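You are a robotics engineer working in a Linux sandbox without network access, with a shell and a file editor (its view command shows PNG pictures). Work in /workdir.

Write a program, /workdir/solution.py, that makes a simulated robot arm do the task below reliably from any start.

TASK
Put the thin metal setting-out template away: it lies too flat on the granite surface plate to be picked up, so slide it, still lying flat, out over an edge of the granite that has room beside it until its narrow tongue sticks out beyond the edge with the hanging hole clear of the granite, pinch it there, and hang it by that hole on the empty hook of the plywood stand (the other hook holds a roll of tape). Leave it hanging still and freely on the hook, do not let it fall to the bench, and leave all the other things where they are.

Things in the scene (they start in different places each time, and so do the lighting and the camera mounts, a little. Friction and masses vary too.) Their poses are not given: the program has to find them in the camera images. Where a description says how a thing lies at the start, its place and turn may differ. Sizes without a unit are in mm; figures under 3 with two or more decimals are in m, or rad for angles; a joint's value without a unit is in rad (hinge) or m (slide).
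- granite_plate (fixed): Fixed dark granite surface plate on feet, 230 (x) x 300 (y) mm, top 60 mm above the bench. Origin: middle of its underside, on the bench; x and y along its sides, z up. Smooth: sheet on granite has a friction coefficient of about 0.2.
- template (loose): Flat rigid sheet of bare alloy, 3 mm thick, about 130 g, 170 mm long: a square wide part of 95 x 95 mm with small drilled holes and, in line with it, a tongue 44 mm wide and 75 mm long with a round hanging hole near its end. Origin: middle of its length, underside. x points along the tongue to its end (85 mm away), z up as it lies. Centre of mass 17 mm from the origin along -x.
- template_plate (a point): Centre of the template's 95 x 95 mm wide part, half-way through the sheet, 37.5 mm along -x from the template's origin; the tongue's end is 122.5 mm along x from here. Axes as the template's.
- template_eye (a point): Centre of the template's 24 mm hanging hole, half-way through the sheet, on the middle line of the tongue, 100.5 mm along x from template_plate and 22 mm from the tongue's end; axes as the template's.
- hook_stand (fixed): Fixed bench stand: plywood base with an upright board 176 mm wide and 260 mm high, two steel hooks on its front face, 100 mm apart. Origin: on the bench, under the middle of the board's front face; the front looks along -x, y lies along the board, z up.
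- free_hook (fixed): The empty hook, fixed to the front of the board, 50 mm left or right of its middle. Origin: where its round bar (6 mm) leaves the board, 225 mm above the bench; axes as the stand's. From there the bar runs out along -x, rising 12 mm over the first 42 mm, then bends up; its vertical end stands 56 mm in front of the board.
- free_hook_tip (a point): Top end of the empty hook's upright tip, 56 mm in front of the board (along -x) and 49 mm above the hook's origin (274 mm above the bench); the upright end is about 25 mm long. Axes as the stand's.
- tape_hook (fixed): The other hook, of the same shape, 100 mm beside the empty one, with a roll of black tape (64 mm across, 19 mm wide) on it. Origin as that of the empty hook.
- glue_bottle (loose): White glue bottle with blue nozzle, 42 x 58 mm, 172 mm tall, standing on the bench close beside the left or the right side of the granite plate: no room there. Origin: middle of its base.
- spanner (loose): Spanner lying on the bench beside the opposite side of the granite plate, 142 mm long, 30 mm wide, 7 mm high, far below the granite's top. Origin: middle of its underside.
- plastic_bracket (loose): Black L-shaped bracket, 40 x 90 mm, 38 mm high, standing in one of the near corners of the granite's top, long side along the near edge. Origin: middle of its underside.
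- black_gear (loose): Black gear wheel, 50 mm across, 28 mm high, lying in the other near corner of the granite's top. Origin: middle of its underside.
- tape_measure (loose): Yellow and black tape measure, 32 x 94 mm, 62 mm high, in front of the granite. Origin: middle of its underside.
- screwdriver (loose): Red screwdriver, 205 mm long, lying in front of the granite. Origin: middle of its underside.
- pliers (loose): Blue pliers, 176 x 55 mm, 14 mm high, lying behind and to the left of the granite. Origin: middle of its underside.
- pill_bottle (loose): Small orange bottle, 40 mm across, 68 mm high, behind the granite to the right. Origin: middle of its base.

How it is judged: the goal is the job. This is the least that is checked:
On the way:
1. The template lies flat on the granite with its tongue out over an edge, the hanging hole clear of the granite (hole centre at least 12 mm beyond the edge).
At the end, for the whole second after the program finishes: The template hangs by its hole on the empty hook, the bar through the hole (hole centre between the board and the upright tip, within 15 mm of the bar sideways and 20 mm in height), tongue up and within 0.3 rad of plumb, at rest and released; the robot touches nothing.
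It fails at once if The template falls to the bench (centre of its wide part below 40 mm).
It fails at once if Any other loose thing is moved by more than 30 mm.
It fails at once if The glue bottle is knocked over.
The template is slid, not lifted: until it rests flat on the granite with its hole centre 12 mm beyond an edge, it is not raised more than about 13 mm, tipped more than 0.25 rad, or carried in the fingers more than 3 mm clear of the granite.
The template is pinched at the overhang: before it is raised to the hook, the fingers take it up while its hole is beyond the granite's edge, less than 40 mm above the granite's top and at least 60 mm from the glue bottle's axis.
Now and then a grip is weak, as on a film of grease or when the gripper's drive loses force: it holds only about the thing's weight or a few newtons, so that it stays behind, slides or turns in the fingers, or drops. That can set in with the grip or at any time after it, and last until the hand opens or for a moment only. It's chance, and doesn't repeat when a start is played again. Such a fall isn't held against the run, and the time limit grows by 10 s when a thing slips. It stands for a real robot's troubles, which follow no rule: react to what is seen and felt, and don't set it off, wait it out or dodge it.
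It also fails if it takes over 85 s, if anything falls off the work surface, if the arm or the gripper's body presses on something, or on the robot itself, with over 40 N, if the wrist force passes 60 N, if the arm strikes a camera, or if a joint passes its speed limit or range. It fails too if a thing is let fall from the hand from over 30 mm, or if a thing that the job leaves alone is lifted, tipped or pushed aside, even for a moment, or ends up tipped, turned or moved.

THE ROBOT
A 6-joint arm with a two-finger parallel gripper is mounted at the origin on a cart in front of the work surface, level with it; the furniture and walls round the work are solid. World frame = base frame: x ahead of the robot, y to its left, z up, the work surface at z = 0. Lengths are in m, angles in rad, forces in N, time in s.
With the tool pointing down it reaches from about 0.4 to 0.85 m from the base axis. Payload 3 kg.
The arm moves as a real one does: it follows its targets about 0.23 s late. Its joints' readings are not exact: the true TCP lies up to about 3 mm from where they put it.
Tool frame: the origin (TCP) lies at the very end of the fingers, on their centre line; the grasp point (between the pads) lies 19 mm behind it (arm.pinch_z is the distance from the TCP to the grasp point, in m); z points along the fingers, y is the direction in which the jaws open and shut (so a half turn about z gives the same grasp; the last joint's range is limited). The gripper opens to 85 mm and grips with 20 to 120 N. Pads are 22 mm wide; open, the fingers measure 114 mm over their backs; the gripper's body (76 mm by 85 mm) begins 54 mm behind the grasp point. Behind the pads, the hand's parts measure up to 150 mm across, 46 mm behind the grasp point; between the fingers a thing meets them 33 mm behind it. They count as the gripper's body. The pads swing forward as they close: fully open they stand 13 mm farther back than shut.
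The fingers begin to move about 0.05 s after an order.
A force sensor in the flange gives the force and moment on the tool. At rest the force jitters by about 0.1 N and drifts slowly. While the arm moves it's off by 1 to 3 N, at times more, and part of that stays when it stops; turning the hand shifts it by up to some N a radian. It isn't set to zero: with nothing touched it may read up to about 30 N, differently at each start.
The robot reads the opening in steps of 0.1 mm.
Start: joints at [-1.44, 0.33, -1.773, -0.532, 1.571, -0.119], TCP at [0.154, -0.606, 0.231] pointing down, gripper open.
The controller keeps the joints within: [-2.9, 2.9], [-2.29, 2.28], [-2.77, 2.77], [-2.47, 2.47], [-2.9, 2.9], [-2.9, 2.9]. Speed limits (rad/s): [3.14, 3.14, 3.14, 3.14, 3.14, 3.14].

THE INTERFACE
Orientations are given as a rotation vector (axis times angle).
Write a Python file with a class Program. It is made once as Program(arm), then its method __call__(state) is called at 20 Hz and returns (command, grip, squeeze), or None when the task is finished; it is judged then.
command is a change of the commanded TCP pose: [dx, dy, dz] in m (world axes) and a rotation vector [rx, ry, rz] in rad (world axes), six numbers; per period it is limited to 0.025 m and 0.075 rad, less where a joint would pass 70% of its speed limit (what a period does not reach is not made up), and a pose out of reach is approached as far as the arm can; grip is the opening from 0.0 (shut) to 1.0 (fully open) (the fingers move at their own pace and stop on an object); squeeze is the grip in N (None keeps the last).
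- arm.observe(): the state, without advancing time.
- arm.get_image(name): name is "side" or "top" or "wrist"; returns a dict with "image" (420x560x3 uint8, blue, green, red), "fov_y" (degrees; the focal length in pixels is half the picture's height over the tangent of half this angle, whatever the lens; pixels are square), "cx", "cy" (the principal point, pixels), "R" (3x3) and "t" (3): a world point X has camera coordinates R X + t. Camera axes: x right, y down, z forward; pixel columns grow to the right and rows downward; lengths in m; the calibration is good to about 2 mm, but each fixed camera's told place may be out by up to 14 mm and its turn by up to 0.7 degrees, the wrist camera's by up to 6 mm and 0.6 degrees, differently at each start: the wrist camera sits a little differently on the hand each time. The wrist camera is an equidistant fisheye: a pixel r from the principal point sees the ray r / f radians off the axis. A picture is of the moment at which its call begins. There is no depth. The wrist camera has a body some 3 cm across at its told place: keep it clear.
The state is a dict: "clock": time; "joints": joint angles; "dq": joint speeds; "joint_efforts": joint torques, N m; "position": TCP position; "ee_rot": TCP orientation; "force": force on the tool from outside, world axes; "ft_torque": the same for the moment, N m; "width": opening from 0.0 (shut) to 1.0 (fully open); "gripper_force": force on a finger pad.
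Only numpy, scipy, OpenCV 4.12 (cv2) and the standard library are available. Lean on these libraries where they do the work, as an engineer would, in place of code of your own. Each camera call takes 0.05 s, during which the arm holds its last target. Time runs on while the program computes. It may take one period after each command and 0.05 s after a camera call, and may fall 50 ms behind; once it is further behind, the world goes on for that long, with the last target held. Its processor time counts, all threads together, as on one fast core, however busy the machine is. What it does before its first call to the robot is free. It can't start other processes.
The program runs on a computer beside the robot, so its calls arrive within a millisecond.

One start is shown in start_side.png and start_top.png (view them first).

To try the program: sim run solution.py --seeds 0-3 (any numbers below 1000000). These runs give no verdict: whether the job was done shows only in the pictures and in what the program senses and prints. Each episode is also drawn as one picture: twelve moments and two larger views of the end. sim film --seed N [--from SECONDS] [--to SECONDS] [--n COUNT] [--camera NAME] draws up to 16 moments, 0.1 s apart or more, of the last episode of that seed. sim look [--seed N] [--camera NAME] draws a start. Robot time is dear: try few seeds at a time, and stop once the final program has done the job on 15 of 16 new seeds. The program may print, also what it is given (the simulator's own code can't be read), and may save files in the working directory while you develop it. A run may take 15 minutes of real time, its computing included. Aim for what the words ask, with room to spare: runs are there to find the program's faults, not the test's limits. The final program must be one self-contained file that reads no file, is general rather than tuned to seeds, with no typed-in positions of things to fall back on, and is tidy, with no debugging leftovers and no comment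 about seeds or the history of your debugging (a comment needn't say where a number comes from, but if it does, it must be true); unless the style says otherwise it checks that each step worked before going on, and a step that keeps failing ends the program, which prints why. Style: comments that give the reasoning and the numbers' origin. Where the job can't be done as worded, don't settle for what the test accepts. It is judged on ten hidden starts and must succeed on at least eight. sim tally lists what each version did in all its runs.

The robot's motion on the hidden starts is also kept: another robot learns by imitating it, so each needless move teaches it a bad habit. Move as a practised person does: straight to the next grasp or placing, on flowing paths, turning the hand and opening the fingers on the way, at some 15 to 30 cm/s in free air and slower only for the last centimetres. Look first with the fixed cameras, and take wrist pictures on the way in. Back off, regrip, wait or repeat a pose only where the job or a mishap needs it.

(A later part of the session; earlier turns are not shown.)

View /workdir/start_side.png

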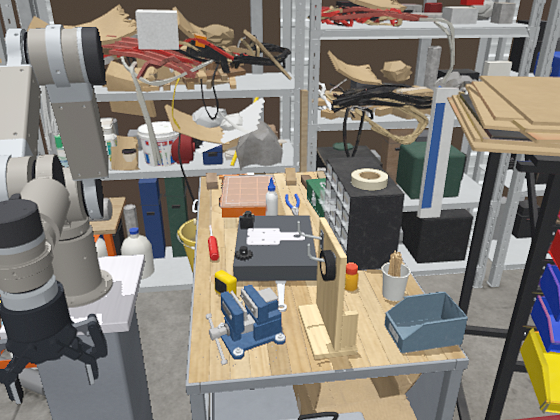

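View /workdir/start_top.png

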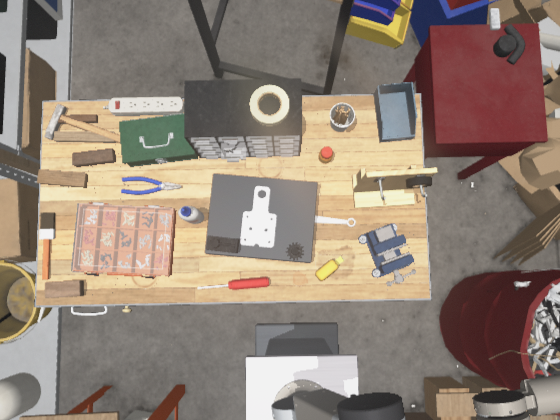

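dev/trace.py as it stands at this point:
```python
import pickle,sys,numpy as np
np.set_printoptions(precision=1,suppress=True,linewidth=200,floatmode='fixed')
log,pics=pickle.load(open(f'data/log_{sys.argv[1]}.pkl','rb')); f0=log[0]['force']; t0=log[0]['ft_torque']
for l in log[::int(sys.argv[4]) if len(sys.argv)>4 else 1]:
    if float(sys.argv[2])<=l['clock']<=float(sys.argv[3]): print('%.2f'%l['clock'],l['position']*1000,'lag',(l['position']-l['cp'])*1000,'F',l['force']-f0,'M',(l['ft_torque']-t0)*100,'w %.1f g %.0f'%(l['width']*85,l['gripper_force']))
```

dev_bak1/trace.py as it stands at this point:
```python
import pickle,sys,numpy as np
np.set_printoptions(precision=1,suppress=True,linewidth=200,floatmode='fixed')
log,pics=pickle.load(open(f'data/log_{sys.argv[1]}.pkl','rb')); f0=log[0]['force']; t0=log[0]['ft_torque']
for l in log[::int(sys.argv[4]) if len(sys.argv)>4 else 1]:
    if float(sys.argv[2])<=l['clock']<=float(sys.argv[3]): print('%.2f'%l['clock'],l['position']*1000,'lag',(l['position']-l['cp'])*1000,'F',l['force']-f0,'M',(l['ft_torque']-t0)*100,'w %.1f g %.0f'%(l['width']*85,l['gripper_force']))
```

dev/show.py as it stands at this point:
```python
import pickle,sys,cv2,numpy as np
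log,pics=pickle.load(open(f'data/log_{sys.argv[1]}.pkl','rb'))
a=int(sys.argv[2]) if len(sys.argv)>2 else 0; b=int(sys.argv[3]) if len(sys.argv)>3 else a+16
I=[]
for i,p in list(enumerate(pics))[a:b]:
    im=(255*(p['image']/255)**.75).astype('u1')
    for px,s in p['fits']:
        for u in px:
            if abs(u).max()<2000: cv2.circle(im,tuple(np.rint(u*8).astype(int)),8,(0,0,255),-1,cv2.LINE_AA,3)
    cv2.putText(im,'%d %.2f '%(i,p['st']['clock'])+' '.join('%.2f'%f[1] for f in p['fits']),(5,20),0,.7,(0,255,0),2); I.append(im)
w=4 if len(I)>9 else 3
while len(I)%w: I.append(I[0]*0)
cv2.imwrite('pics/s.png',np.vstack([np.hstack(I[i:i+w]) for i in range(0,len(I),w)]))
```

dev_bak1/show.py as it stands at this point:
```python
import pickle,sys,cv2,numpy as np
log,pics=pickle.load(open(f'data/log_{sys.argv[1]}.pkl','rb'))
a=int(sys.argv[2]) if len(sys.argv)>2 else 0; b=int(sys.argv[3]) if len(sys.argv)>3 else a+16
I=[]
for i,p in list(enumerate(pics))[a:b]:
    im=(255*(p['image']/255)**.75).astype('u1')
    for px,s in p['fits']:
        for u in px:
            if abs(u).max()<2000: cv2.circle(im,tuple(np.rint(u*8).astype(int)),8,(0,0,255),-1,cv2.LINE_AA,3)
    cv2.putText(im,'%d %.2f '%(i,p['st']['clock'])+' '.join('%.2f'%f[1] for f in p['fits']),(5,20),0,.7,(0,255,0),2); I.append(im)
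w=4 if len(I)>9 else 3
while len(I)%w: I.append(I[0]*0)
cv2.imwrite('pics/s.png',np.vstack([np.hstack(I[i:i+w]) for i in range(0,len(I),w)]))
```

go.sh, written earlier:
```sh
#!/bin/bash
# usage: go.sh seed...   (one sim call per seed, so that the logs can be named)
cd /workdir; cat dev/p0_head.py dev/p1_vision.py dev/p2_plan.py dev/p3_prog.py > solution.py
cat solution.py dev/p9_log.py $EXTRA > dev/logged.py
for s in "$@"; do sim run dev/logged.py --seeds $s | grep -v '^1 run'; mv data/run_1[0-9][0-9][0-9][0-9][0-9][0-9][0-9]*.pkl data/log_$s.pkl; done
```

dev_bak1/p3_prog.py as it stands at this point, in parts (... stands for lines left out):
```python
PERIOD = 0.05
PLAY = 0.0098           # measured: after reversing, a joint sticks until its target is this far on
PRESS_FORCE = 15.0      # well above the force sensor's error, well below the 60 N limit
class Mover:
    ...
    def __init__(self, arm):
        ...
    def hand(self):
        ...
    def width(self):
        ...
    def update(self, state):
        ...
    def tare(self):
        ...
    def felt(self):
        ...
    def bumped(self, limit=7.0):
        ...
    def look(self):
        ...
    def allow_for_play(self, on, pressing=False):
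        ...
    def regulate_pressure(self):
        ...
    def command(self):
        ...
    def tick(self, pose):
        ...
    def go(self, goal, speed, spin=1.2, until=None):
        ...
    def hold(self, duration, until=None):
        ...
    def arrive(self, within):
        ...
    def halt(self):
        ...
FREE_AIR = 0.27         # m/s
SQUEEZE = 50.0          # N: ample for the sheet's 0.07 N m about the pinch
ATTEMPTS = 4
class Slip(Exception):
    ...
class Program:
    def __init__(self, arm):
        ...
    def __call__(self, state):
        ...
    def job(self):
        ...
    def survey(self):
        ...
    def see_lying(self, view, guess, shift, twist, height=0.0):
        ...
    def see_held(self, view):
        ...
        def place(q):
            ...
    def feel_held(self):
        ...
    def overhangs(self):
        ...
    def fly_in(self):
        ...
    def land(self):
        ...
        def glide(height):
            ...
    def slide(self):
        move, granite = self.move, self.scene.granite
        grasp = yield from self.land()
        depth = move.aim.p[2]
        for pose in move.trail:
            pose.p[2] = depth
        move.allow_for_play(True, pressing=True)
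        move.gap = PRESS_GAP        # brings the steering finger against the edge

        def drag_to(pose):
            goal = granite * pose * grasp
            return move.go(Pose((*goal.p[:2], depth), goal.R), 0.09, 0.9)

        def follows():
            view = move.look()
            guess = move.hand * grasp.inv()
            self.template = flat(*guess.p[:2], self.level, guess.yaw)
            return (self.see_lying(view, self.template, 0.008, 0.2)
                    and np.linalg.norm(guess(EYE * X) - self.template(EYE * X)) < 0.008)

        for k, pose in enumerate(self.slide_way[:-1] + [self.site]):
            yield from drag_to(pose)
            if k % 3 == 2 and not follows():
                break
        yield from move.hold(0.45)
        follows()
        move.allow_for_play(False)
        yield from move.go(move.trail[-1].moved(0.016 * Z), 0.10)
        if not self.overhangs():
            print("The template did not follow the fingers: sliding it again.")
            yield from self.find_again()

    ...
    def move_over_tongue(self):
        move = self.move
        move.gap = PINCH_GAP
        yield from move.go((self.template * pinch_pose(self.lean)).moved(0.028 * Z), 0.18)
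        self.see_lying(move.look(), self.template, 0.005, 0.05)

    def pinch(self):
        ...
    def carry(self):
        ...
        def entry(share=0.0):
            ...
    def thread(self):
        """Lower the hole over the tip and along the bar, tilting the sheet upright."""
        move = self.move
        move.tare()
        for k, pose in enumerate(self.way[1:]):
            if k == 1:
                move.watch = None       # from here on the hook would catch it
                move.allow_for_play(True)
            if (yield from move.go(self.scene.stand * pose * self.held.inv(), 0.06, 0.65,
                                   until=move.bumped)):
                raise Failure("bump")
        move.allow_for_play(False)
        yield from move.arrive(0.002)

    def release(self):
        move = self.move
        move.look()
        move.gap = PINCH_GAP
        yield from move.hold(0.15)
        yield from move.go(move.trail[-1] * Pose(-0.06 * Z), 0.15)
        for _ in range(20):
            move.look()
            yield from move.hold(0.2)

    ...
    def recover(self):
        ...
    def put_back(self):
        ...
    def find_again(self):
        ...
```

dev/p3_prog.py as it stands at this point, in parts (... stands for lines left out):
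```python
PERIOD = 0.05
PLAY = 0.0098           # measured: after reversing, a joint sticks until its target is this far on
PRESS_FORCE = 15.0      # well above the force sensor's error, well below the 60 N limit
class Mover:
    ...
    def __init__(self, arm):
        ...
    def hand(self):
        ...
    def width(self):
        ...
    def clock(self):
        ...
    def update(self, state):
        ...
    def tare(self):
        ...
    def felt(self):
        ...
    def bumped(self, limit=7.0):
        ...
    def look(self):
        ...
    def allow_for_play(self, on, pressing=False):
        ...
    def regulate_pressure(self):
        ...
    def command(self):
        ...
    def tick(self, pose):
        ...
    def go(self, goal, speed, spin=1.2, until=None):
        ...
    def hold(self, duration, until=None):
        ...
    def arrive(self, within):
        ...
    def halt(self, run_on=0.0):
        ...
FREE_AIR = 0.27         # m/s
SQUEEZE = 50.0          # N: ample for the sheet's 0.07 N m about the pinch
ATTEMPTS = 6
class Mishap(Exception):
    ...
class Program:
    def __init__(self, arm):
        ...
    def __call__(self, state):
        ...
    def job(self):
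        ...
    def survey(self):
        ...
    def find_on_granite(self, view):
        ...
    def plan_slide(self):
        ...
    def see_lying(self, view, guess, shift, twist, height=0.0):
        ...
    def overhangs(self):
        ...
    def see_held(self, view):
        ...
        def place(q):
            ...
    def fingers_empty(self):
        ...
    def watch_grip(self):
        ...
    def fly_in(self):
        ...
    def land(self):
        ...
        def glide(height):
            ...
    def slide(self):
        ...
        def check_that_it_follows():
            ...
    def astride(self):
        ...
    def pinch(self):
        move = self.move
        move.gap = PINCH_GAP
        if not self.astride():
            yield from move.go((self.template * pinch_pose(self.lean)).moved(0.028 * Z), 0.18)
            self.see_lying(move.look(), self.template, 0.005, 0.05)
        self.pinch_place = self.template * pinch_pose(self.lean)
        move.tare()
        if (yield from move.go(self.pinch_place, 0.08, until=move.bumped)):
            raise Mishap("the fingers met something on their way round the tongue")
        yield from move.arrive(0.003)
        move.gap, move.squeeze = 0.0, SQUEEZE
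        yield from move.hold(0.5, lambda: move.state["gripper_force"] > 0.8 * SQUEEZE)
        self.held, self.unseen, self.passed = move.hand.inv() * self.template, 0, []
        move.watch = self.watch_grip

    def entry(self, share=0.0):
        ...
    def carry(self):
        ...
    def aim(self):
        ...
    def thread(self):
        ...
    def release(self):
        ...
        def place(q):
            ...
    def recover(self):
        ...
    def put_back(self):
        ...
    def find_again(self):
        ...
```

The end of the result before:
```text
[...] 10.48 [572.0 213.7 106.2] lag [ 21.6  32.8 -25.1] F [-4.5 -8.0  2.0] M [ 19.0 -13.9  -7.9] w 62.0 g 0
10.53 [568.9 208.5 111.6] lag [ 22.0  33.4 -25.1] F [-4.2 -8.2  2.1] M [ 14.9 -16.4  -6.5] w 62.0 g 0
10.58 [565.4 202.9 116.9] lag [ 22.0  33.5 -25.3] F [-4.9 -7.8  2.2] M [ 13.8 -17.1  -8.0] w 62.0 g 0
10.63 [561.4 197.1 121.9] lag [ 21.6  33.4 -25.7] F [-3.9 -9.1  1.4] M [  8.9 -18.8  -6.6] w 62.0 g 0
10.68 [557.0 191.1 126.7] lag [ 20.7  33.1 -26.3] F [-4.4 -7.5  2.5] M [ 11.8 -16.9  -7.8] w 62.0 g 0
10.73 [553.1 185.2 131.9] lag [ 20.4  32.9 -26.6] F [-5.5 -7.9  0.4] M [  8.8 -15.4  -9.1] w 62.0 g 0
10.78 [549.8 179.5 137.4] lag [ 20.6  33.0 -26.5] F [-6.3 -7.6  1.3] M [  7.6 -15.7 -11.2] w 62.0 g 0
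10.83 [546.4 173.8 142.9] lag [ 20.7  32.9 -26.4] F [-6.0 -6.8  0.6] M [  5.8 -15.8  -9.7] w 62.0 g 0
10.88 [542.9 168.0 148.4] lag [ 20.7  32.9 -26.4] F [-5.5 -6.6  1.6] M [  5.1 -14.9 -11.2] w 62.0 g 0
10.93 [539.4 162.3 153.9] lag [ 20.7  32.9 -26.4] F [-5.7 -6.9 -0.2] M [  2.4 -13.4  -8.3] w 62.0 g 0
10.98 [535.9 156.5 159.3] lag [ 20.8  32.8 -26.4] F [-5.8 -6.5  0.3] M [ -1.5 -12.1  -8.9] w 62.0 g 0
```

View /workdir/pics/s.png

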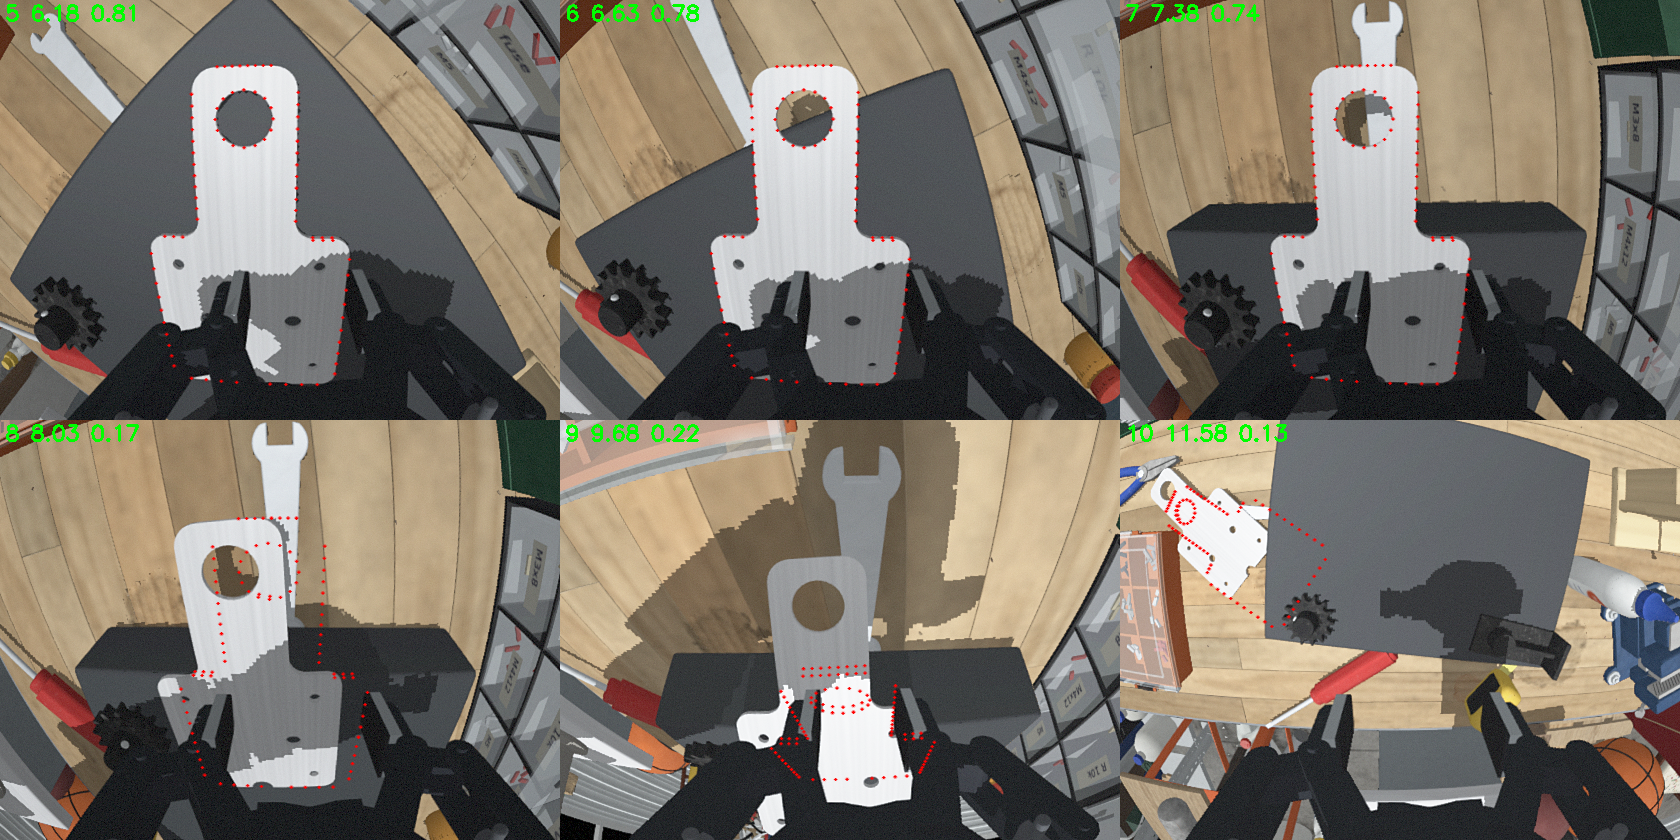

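```bash
cd /workdir && python3 - <<'EOF'
p=open('dev/p3_prog.py').read()
p=p.replace('''        move.allow_for_play(False)
        yield from move.go(move.trail[-1].moved(0.016 * Z), 0.10)
''','''        move.pressing = False
        yield from move.go(move.trail[-1].moved(0.025 * Z), 0.12)
''')
p=p.replace('''        move.gap = PINCH_GAP
        if not self.astride():
            yield from move.go((self.template * pinch_pose(self.lean)).moved(0.028 * Z), 0.18)
            self.see_lying(move.look(), self.template, 0.005, 0.05)
''','''        if not self.astride():
            yield from move.go((self.template * pinch_pose(self.lean)).moved(0.03 * Z), 0.18)
            if not (self.see_lying(move.look(), self.template, 0.008, 0.08) and self.overhangs()):
                raise Mishap("the template is not where it was left")
        move.allow_for_play(False)
        move.gap = PINCH_GAP        # only now: opening on the sheet would drag it
''')
open('dev/p3_prog.py','w').write(p)
EOF
bash dev/go.sh 0;  python3 dev/trace.py 0 7.2 9.6 1 | cut -c1-170
```

```text
seed 0: ran (17.74 s, 0.09 s of it while the program computed)
  peaks (forces smoothed over 0.04 s; joint_speed as a share of its limit): {'wrist_N': 22.01, 'joint_speed': 0.4}
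  printed:
    0.00 pad [-1.8  3.1 -3.6] 0.96
    3.14 granite [-8.3 -0.3 13.2 -3.8] 0.98
    3.14 template [-1.1 -1.4 -3.5  0.1] 1.00
    3.59 template [ 1.  -0.1  1.  -0.6] 0.96
    5.74 template [ 1.   0.2 -4.3  0. ] 0.79
    6.19 template [ 0.8  0.6 -9.5  0. ] 0.84
    6.64 template [ 0.5  0.8 -9.3  0. ] 0.78
    7.39 template [ 0.2  1.  -9.5  0. ] 0.75
    8.09 template [-2.5  1.7 21.9  0. ] 0.83
    9.39 held [ -0.4   0.4 -15.    0.6  -8.5] 0.60
    9.64 held [-0.   0.1 15.8  0.  -0.8] 0.67
    9.89 held [ 0.  -0.1 -2.2  0.  -1.1] 0.67
    10.14 held [-0.   0.  -0.6 -0.1  1.8] 0.67
    10.39 held [ 0.  -0.   1.5  0.1 -1.8] 0.66
    10.64 held [-0.1  0.  -1.1  0.   0.1] 0.67
    10.89 held [-0.2  0.3 -0.7  0.  -2. ] 0.64
    11.14 held [ 0.1 -0.1  0.5  0.   0.5] 0.66
    11.39 held [ 0.1 -0.1  0.3 -0.   1.2] 0.60
    11.64 held [ 0.  -0.  -0.1 -0.  -0. ] 0.71
    11.89 held [-0.1  0.2  0.1  0.1 -0.6] 0.66
    11.89 stand [-2.5 -0.2 -1.8 -2. ] 0.79
    12.19 held [ 0.4 -0.7  1.7 -0.   1.8] 0.67
    12.34 held [-0.4  0.8 -1.6 -0.  -2.9] 0.71
    12.34 hook [-0.1 -0.   8.4 -0.1] 0.87
    12.59 held [ 0.1 -0.3  0.2  0.   0.2] 0.76
    12.84 held [ 0.  -0.   0.3 -0.   0.6] 0.67
    13.09 held [ 0.1 -0.1  0.6 -0.   0.4] 0.66
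    16.09 template [16.1 -7.2 -9.4 22.9  0.5 -0.5] 0.73
    16.24 template [16.  -7.9 -8.9 23.1  0.5 -0.6] 0.73
    16.39 template [16.  -7.5 -8.3 22.9  0.5 -0.7] 0.73
    The template hangs still on the hook.
    lean 0.58 side 1
seed 0 drawn, picture: /workdir/pics/film_21_0.png
7.24 [599.8 179.8  59.5] lag [ 3.5 -6.6  2.9] F [ -2.7 -12.2  16.1] M [-84.8  37.6  -0.3] w 46.2 g 14
7.29 [599.3 182.2  59.5] lag [ 3.0 -4.3  2.9] F [ -4.2 -13.0  16.7] M [-88.0  40.4   2.9] w 46.2 g 14
7.34 [598.9 184.0  59.5] lag [ 2.6 -2.5  2.8] F [ -3.2 -13.1  17.0] M [-85.4  41.0   0.9] w 46.2 g 14
7.39 [598.6 185.2  59.5] lag [ 0.3 -1.7 -6.4] F [ -3.2 -12.5  17.5] M [-85.5  39.0   0.8] w 46.2 g 14
7.49 [598.4 186.5  59.5] lag [ 0.1 -0.3 -9.5] F [ -2.9 -12.5  17.2] M [-86.9  38.4   1.3] w 46.2 g 14
7.54 [598.2 186.8  59.5] lag [  0.0  -0.0 -13.7] F [ -2.0 -11.9  18.0] M [-87.1  27.7   0.7] w 46.2 g 14
7.59 [598.2 187.0  59.4] lag [  0.2  -0.5 -17.9] F [ -1.2 -12.8  22.8] M [-93.9  20.0  -2.3] w 46.2 g 16
7.64 [597.5 187.1  59.7] lag [  0.1  -1.8 -21.9] F [-2.4 -9.3  2.2] M [-36.2 -20.0  -5.9] w 46.1 g 3
7.69 [596.5 187.3  60.7] lag [ -0.2  -3.7 -24.0] F [-3.5 -9.4 -1.3] M [-40.4 -17.0  -6.6] w 46.0 g 0
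7.74 [595.9 187.5  63.5] lag [  0.2  -6.2 -23.3] F [-4.0 -9.2 -0.6] M [-38.1 -15.0  -5.5] w 46.0 g 0
7.79 [595.9 187.6  67.6] lag [  1.4  -9.5 -20.3] F [-3.9 -9.6 -0.7] M [-38.6 -14.9  -5.7] w 46.0 g 0
7.84 [596.1 188.5  72.0] lag [  4.8 -12.3  -9.8] F [-3.5 -9.9  0.3] M [-39.1 -13.6  -6.7] w 46.0 g 0
7.89 [595.9 190.0  75.6] lag [  6.1 -14.9  -6.2] F [-3.3 -9.8  0.1] M [-38.1 -15.1  -5.7] w 46.0 g 0
7.94 [595.3 191.9  78.1] lag [  6.9 -17.1  -3.8] F [ -4.6 -10.5   1.1] M [-38.1 -13.1  -6.0] w 46.0 g 0
7.99 [594.2 194.3  78.8] lag [  7.1 -18.8  -3.1] F [ -4.4 -10.9   0.1] M [-30.6 -16.4  -4.9] w 46.0 g 0
8.04 [592.8 197.2  79.5] lag [  7.1 -20.0  -2.4] F [-3.7 -9.7 -0.3] M [-21.9 -15.0  -5.7] w 46.0 g 0
8.09 [591.8 200.6  81.2] lag [ 10.1 -23.5   2.5] F [-4.3 -9.6  1.0] M [-18.3 -13.0  -6.6] w 46.0 g 0
8.19 [589.6 208.1  83.0] lag [  9.3 -18.8   6.6] F [-3.6 -9.2  1.5] M [ -7.6 -16.8  -4.4] w 46.0 g 0
8.24 [588.2 211.7  83.0] lag [  8.7 -16.8   9.1] F [ -4.0 -10.0   2.1] M [ -2.7 -12.7  -3.6] w 51.9 g 0
8.29 [586.7 215.2  82.5] lag [  7.9 -14.1  11.7] F [ -3.4 -10.1   2.1] M [  1.5 -15.0  -3.9] w 59.1 g 0
8.34 [585.0 218.8  81.3] lag [  6.6 -10.8  14.3] F [-4.3 -9.6  2.8] M [  6.2 -15.0  -5.2] w 61.9 g 0
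8.39 [583.3 222.0  79.8] lag [ 5.4 -7.8 16.5] F [-4.2 -8.9  2.6] M [ 14.0 -14.9  -7.5] w 62.0 g 0
8.44 [581.9 224.6  77.9] lag [ 4.5 -5.4 18.4] F [-4.4 -8.9  2.3] M [ 18.5 -17.4  -4.6] w 62.0 g 0
8.49 [580.8 226.7  75.7] lag [ 3.8 -3.5 19.3] F [-4.0 -8.4  2.8] M [ 18.8 -16.2  -6.7] w 62.0 g 0
8.54 [579.9 228.0  73.0] lag [ 3.3 -2.3 19.1] F [-3.9 -8.1  2.7] M [ 21.3 -14.7  -6.4] w 62.0 g 0
8.59 [579.2 228.8  69.7] lag [ 2.8 -1.6 17.7] F [-3.9 -9.0  1.9] M [ 19.7 -14.9  -5.3] w 62.0 g 0
8.64 [578.3 229.2  66.0] lag [ 2.1 -1.3 15.3] F [-4.0 -9.2  3.3] M [ 22.1 -13.6  -5.2] w 62.0 g 0
8.69 [577.0 229.2  62.2] lag [ 0.8 -1.4 12.0] F [-4.1 -9.0  2.7] M [ 20.5 -13.9  -7.4] w 62.0 g 0
8.74 [576.0 229.2  58.9] lag [-0.1 -1.4  8.8] F [-3.9 -8.9  2.0] M [ 24.9 -12.9  -9.2] w 62.0 g 0
8.79 [576.5 229.8  57.0] lag [ 0.4 -0.8  6.9] F [-3.7 -9.0  2.6] M [ 22.2 -14.2  -4.8] w 62.0 g 0
8.84 [577.2 230.3  55.8] lag [ 1.1 -0.3  5.6] F [-4.1 -8.8  2.8] M [ 23.2 -12.1  -4.4] w 62.0 g 0
8.89 [577.7 230.7  54.8] lag [1.5 0.1 4.7] F [-4.4 -8.9  2.7] M [ 23.6 -13.4  -6.4] w 62.0 g 0
8.94 [578.0 230.9  54.2] lag [1.9 0.4 4.0] F [-4.6 -9.4  2.7] M [ 20.5 -14.0  -6.4] w 62.0 g 0
8.99 [578.3 231.2  53.8] lag [2.2 0.6 3.6] F [-4.4 -9.6  3.3] M [ 20.2 -12.2  -5.5] w 62.0 g 0
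9.04 [578.3 231.2  53.4] lag [2.2 0.6 3.2] F [-4.4 -9.5  3.0] M [ 20.2 -13.7  -5.0] w 62.0 g 0
9.09 [577.8 231.0  52.7] lag [1.6 0.4 2.5] F [-4.7 -9.3  2.9] M [ 23.2 -10.7  -6.4] w 62.0 g 0
9.14 [577.4 230.8  52.1] lag [1.2 0.2 1.9] F [-3.9 -8.9  2.9] M [ 21.9 -14.1  -5.6] w 62.0 g 0
9.19 [577.1 230.7  51.7] lag [0.9 0.1 1.6] F [-3.9 -9.6  3.2] M [ 20.7 -14.0  -7.2] w 62.0 g 0
9.24 [576.9 230.6  51.5] lag [0.7 0.1 1.3] F [-4.1 -9.1  3.0] M [ 19.5 -11.9  -6.9] w 56.2 g 0
9.29 [576.7 230.6  51.3] lag [ 0.6 -0.0  1.1] F [-3.5 -9.2  3.0] M [ 20.9 -14.2  -6.0] w 48.9 g 0
9.34 [576.7 230.5  51.2] lag [ 0.5 -0.1 -0.5] F [-3.5 -9.1  6.2] M [-20.3  -6.7  -8.0] w 42.0 g 53
9.39 [576.8 230.5  51.3] lag [ 0.6 -0.1 -8.1] F [-4.2 -8.2  6.4] M [-12.9   2.2 -12.9] w 42.0 g 50
9.49 [576.8 230.5  51.3] lag [  0.6  -0.1 -14.3] F [-2.9 -8.3  6.4] M [-11.3 -20.3   1.0] w 42.0 g 50
9.54 [576.8 230.5  51.3] lag [  0.6  -0.1 -22.1] F [-2.9 -8.2  6.4] M [-12.4 -18.9   0.6] w 42.0 g 50
9.59 [576.7 230.5  51.4] lag [  0.6  -0.1 -31.2] F [-2.7 -8.8  3.4] M [  8.1 -18.1   2.1] w 42.0 g 50
```

View /workdir/pics/film_21_0.png

```bash
cd /workdir && python3 dev/show.py 0 14 30; python3 dev/trace.py 0 12.4 18 2 | cut -c1-170
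```

View /workdir/pics/s.png

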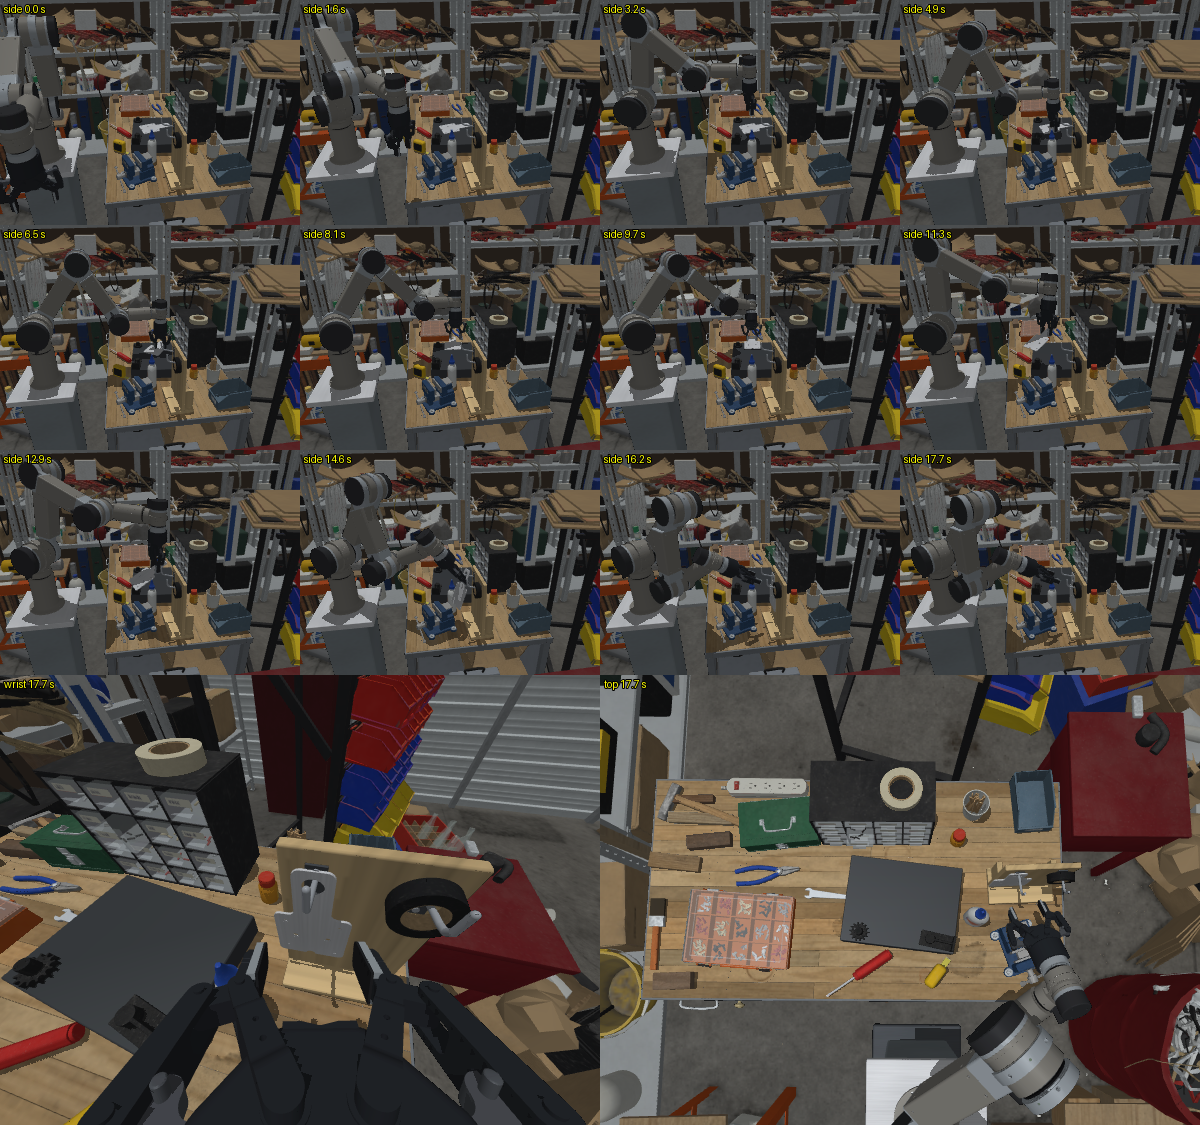

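```text
12.44 [ 506.4 -202.3  269.5] lag [-19.0  12.7   7.5] F [-6.7 -2.9 -0.8] M [-21.5  -8.2  -6.3] w 42.0 g 51
12.54 [ 513.8 -207.3  266.8] lag [-13.4   9.2   5.6] F [-6.7 -3.5 -0.7] M [-22.0  -4.8  -5.7] w 42.0 g 51
12.69 [ 522.2 -213.2  263.5] lag [-4.9  3.4  2.3] F [-6.8 -3.8 -1.1] M [-22.2  -5.8  -5.8] w 42.0 g 51
12.79 [ 525.0 -215.2  262.4] lag [-2.2  1.4  2.7] F [-6.1 -3.2 -1.5] M [-20.6  -7.3  -8.7] w 42.0 g 51
12.94 [ 526.6 -216.4  261.5] lag [-0.5  0.2  7.6] F [-6.6 -4.3 -0.9] M [-23.4  -3.2  -5.7] w 42.0 g 51
13.04 [ 527.6 -217.0  260.9] lag [ 0.5 -0.4 12.9] F [-6.4 -4.0 -0.7] M [-21.7  -3.9  -8.2] w 42.0 g 51
13.19 [ 529.6 -218.1  258.2] lag [ 1.3 -3.5 19.1] F [-6.2 -3.8 -0.3] M [-21.6  -5.0  -6.2] w 42.0 g 51
13.29 [ 528.7 -217.7  252.1] lag [-0.3 -3.0 18.9] F [-6.5 -4.5 -0.9] M [-25.7  -0.9  -4.9] w 42.0 g 51
13.39 [ 528.8 -216.5  245.3] lag [-1.8 -1.7 18.1] F [-6.2 -4.1 -0.7] M [-20.7  -0.3  -5.4] w 42.0 g 51
13.49 [ 529.6 -216.0  239.0] lag [-3.1 -1.2 17.7] F [-7.2 -3.5 -0.9] M [-22.3  -0.6  -5.5] w 42.0 g 51
13.59 [ 531.1 -215.9  232.7] lag [-4.9 -1.1 16.4] F [-5.9 -4.1 -1.2] M [-25.0   4.1  -5.2] w 42.0 g 51
13.69 [ 533.3 -216.0  226.6] lag [-7.0 -1.4 14.3] F [-5.8 -3.3 -0.9] M [-23.0   8.5  -5.2] w 42.0 g 51
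13.79 [ 536.2 -216.1  220.9] lag [-9.2 -1.7 12.2] F [-7.2 -4.6 -0.9] M [-22.2  19.8  -3.7] w 42.0 g 51
13.89 [ 540.0 -216.1  216.1] lag [-10.4  -2.0  10.9] F [-6.7 -3.7 -2.1] M [-22.6  28.0  -2.6] w 42.0 g 51
13.99 [ 544.5 -215.9  211.9] lag [-10.7  -2.3   9.6] F [-6.9 -3.6 -1.3] M [-23.0  35.5  -3.4] w 42.0 g 51
14.09 [ 549.3 -215.8  208.2] lag [-10.3  -2.6   7.9] F [-7.2 -3.9 -2.1] M [-26.5  43.1  -1.5] w 42.0 g 51
14.19 [ 554.0 -215.5  205.1] lag [-9.4 -3.0  6.0] F [-6.3 -4.3 -3.0] M [-29.8  54.5  -1.4] w 42.0 g 51
14.29 [ 558.5 -215.0  202.6] lag [-8.8 -3.2  4.5] F [-6.0 -3.6 -3.3] M [-30.7  60.6  -0.4] w 42.0 g 51
14.39 [ 562.7 -214.5  200.8] lag [-8.4 -3.3  3.8] F [-6.0 -4.7 -3.6] M [-36.1  69.9  -1.2] w 42.0 g 51
14.49 [ 566.7 -213.9  199.6] lag [-10.9  -1.4   0.0] F [-5.7 -3.6 -3.6] M [-37.2  77.3   0.3] w 42.0 g 51
14.59 [ 571.3 -213.8  199.4] lag [-9.3 -2.4  1.1] F [-5.6 -3.9 -4.8] M [-40.9  86.4   0.5] w 42.0 g 51
14.69 [ 575.5 -213.5  199.1] lag [-7.7 -3.3  1.9] F [-5.3 -4.1 -4.3] M [-44.8  91.1   0.6] w 42.0 g 51
14.79 [ 577.7 -211.7  196.7] lag [-7.7 -3.1  0.5] F [-5.1 -4.2 -4.6] M [-49.2  99.8   2.0] w 42.0 g 51
14.89 [ 580.7 -210.6  195.9] lag [-4.1 -3.5  4.8] F [-5.0 -4.2 -4.5] M [-52.7 103.3   2.2] w 42.0 g 51
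14.99 [ 583.2 -209.3  195.1] lag [-2.9 -3.1  4.5] F [-5.0 -3.8 -4.0] M [-55.8 108.9   1.9] w 42.0 g 51
15.09 [ 584.3 -208.0  192.7] lag [-2.5 -2.1  2.4] F [-5.1 -3.0 -4.2] M [-60.3 113.9   2.9] w 42.0 g 51
15.19 [ 584.9 -206.8  190.9] lag [-1.9 -0.9  0.5] F [-3.5 -3.2 -4.1] M [-62.1 114.2   2.1] w 42.0 g 51
15.29 [ 585.2 -205.9  189.8] lag [-1.6 -0.1 -0.5] F [-3.8 -3.4 -5.3] M [-68.0 120.4   1.3] w 42.0 g 51
15.39 [ 585.9 -205.7  190.2] lag [ 0.1  0.4 -0.9] F [-4.3 -3.9 -4.0] M [-63.7 103.9   1.9] w 55.1 g 0
15.49 [ 586.2 -205.8  190.5] lag [ 5.5  1.7 -3.9] F [-4.6 -3.6 -3.9] M [-62.4 102.1   3.5] w 62.0 g 0
15.59 [ 585.8 -206.4  191.3] lag [14.2  3.4 -9.3] F [-3.6 -3.6 -3.8] M [-62.0 100.5   2.9] w 62.0 g 0
15.69 [ 583.2 -208.0  191.9] lag [ 23.7   5.0 -16.9] F [-2.5 -3.0 -4.8] M [-63.0 102.9  -0.0] w 62.0 g 0
15.79 [ 576.1 -209.6  197.5] lag [ 27.7   6.4 -18.8] F [-2.9 -2.5 -5.0] M [-61.4 105.0   6.4] w 62.0 g 0
15.89 [ 566.6 -212.1  205.6] lag [ 25.4   5.7 -15.5] F [-3.2 -3.0 -4.6] M [-63.0 101.6   4.2] w 62.0 g 0
15.99 [ 556.8 -215.0  212.4] lag [ 18.6   3.6 -10.8] F [-4.5 -3.5 -3.7] M [-61.4 103.2   4.1] w 62.0 g 0
16.09 [ 548.6 -217.2  217.9] lag [10.4  1.5 -5.2] F [-3.9 -2.7 -3.9] M [-63.6 102.1   4.3] w 62.0 g 0
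16.24 [ 541.5 -218.6  222.0] lag [ 3.3  0.0 -1.1] F [-3.8 -3.4 -3.5] M [-60.4 102.0   3.7] w 62.0 g 0
16.39 [ 539.2 -218.8  223.4] lag [ 1.0 -0.2  0.3] F [-4.3 -3.6 -4.1] M [-63.2 102.6   5.6] w 62.0 g 0
```

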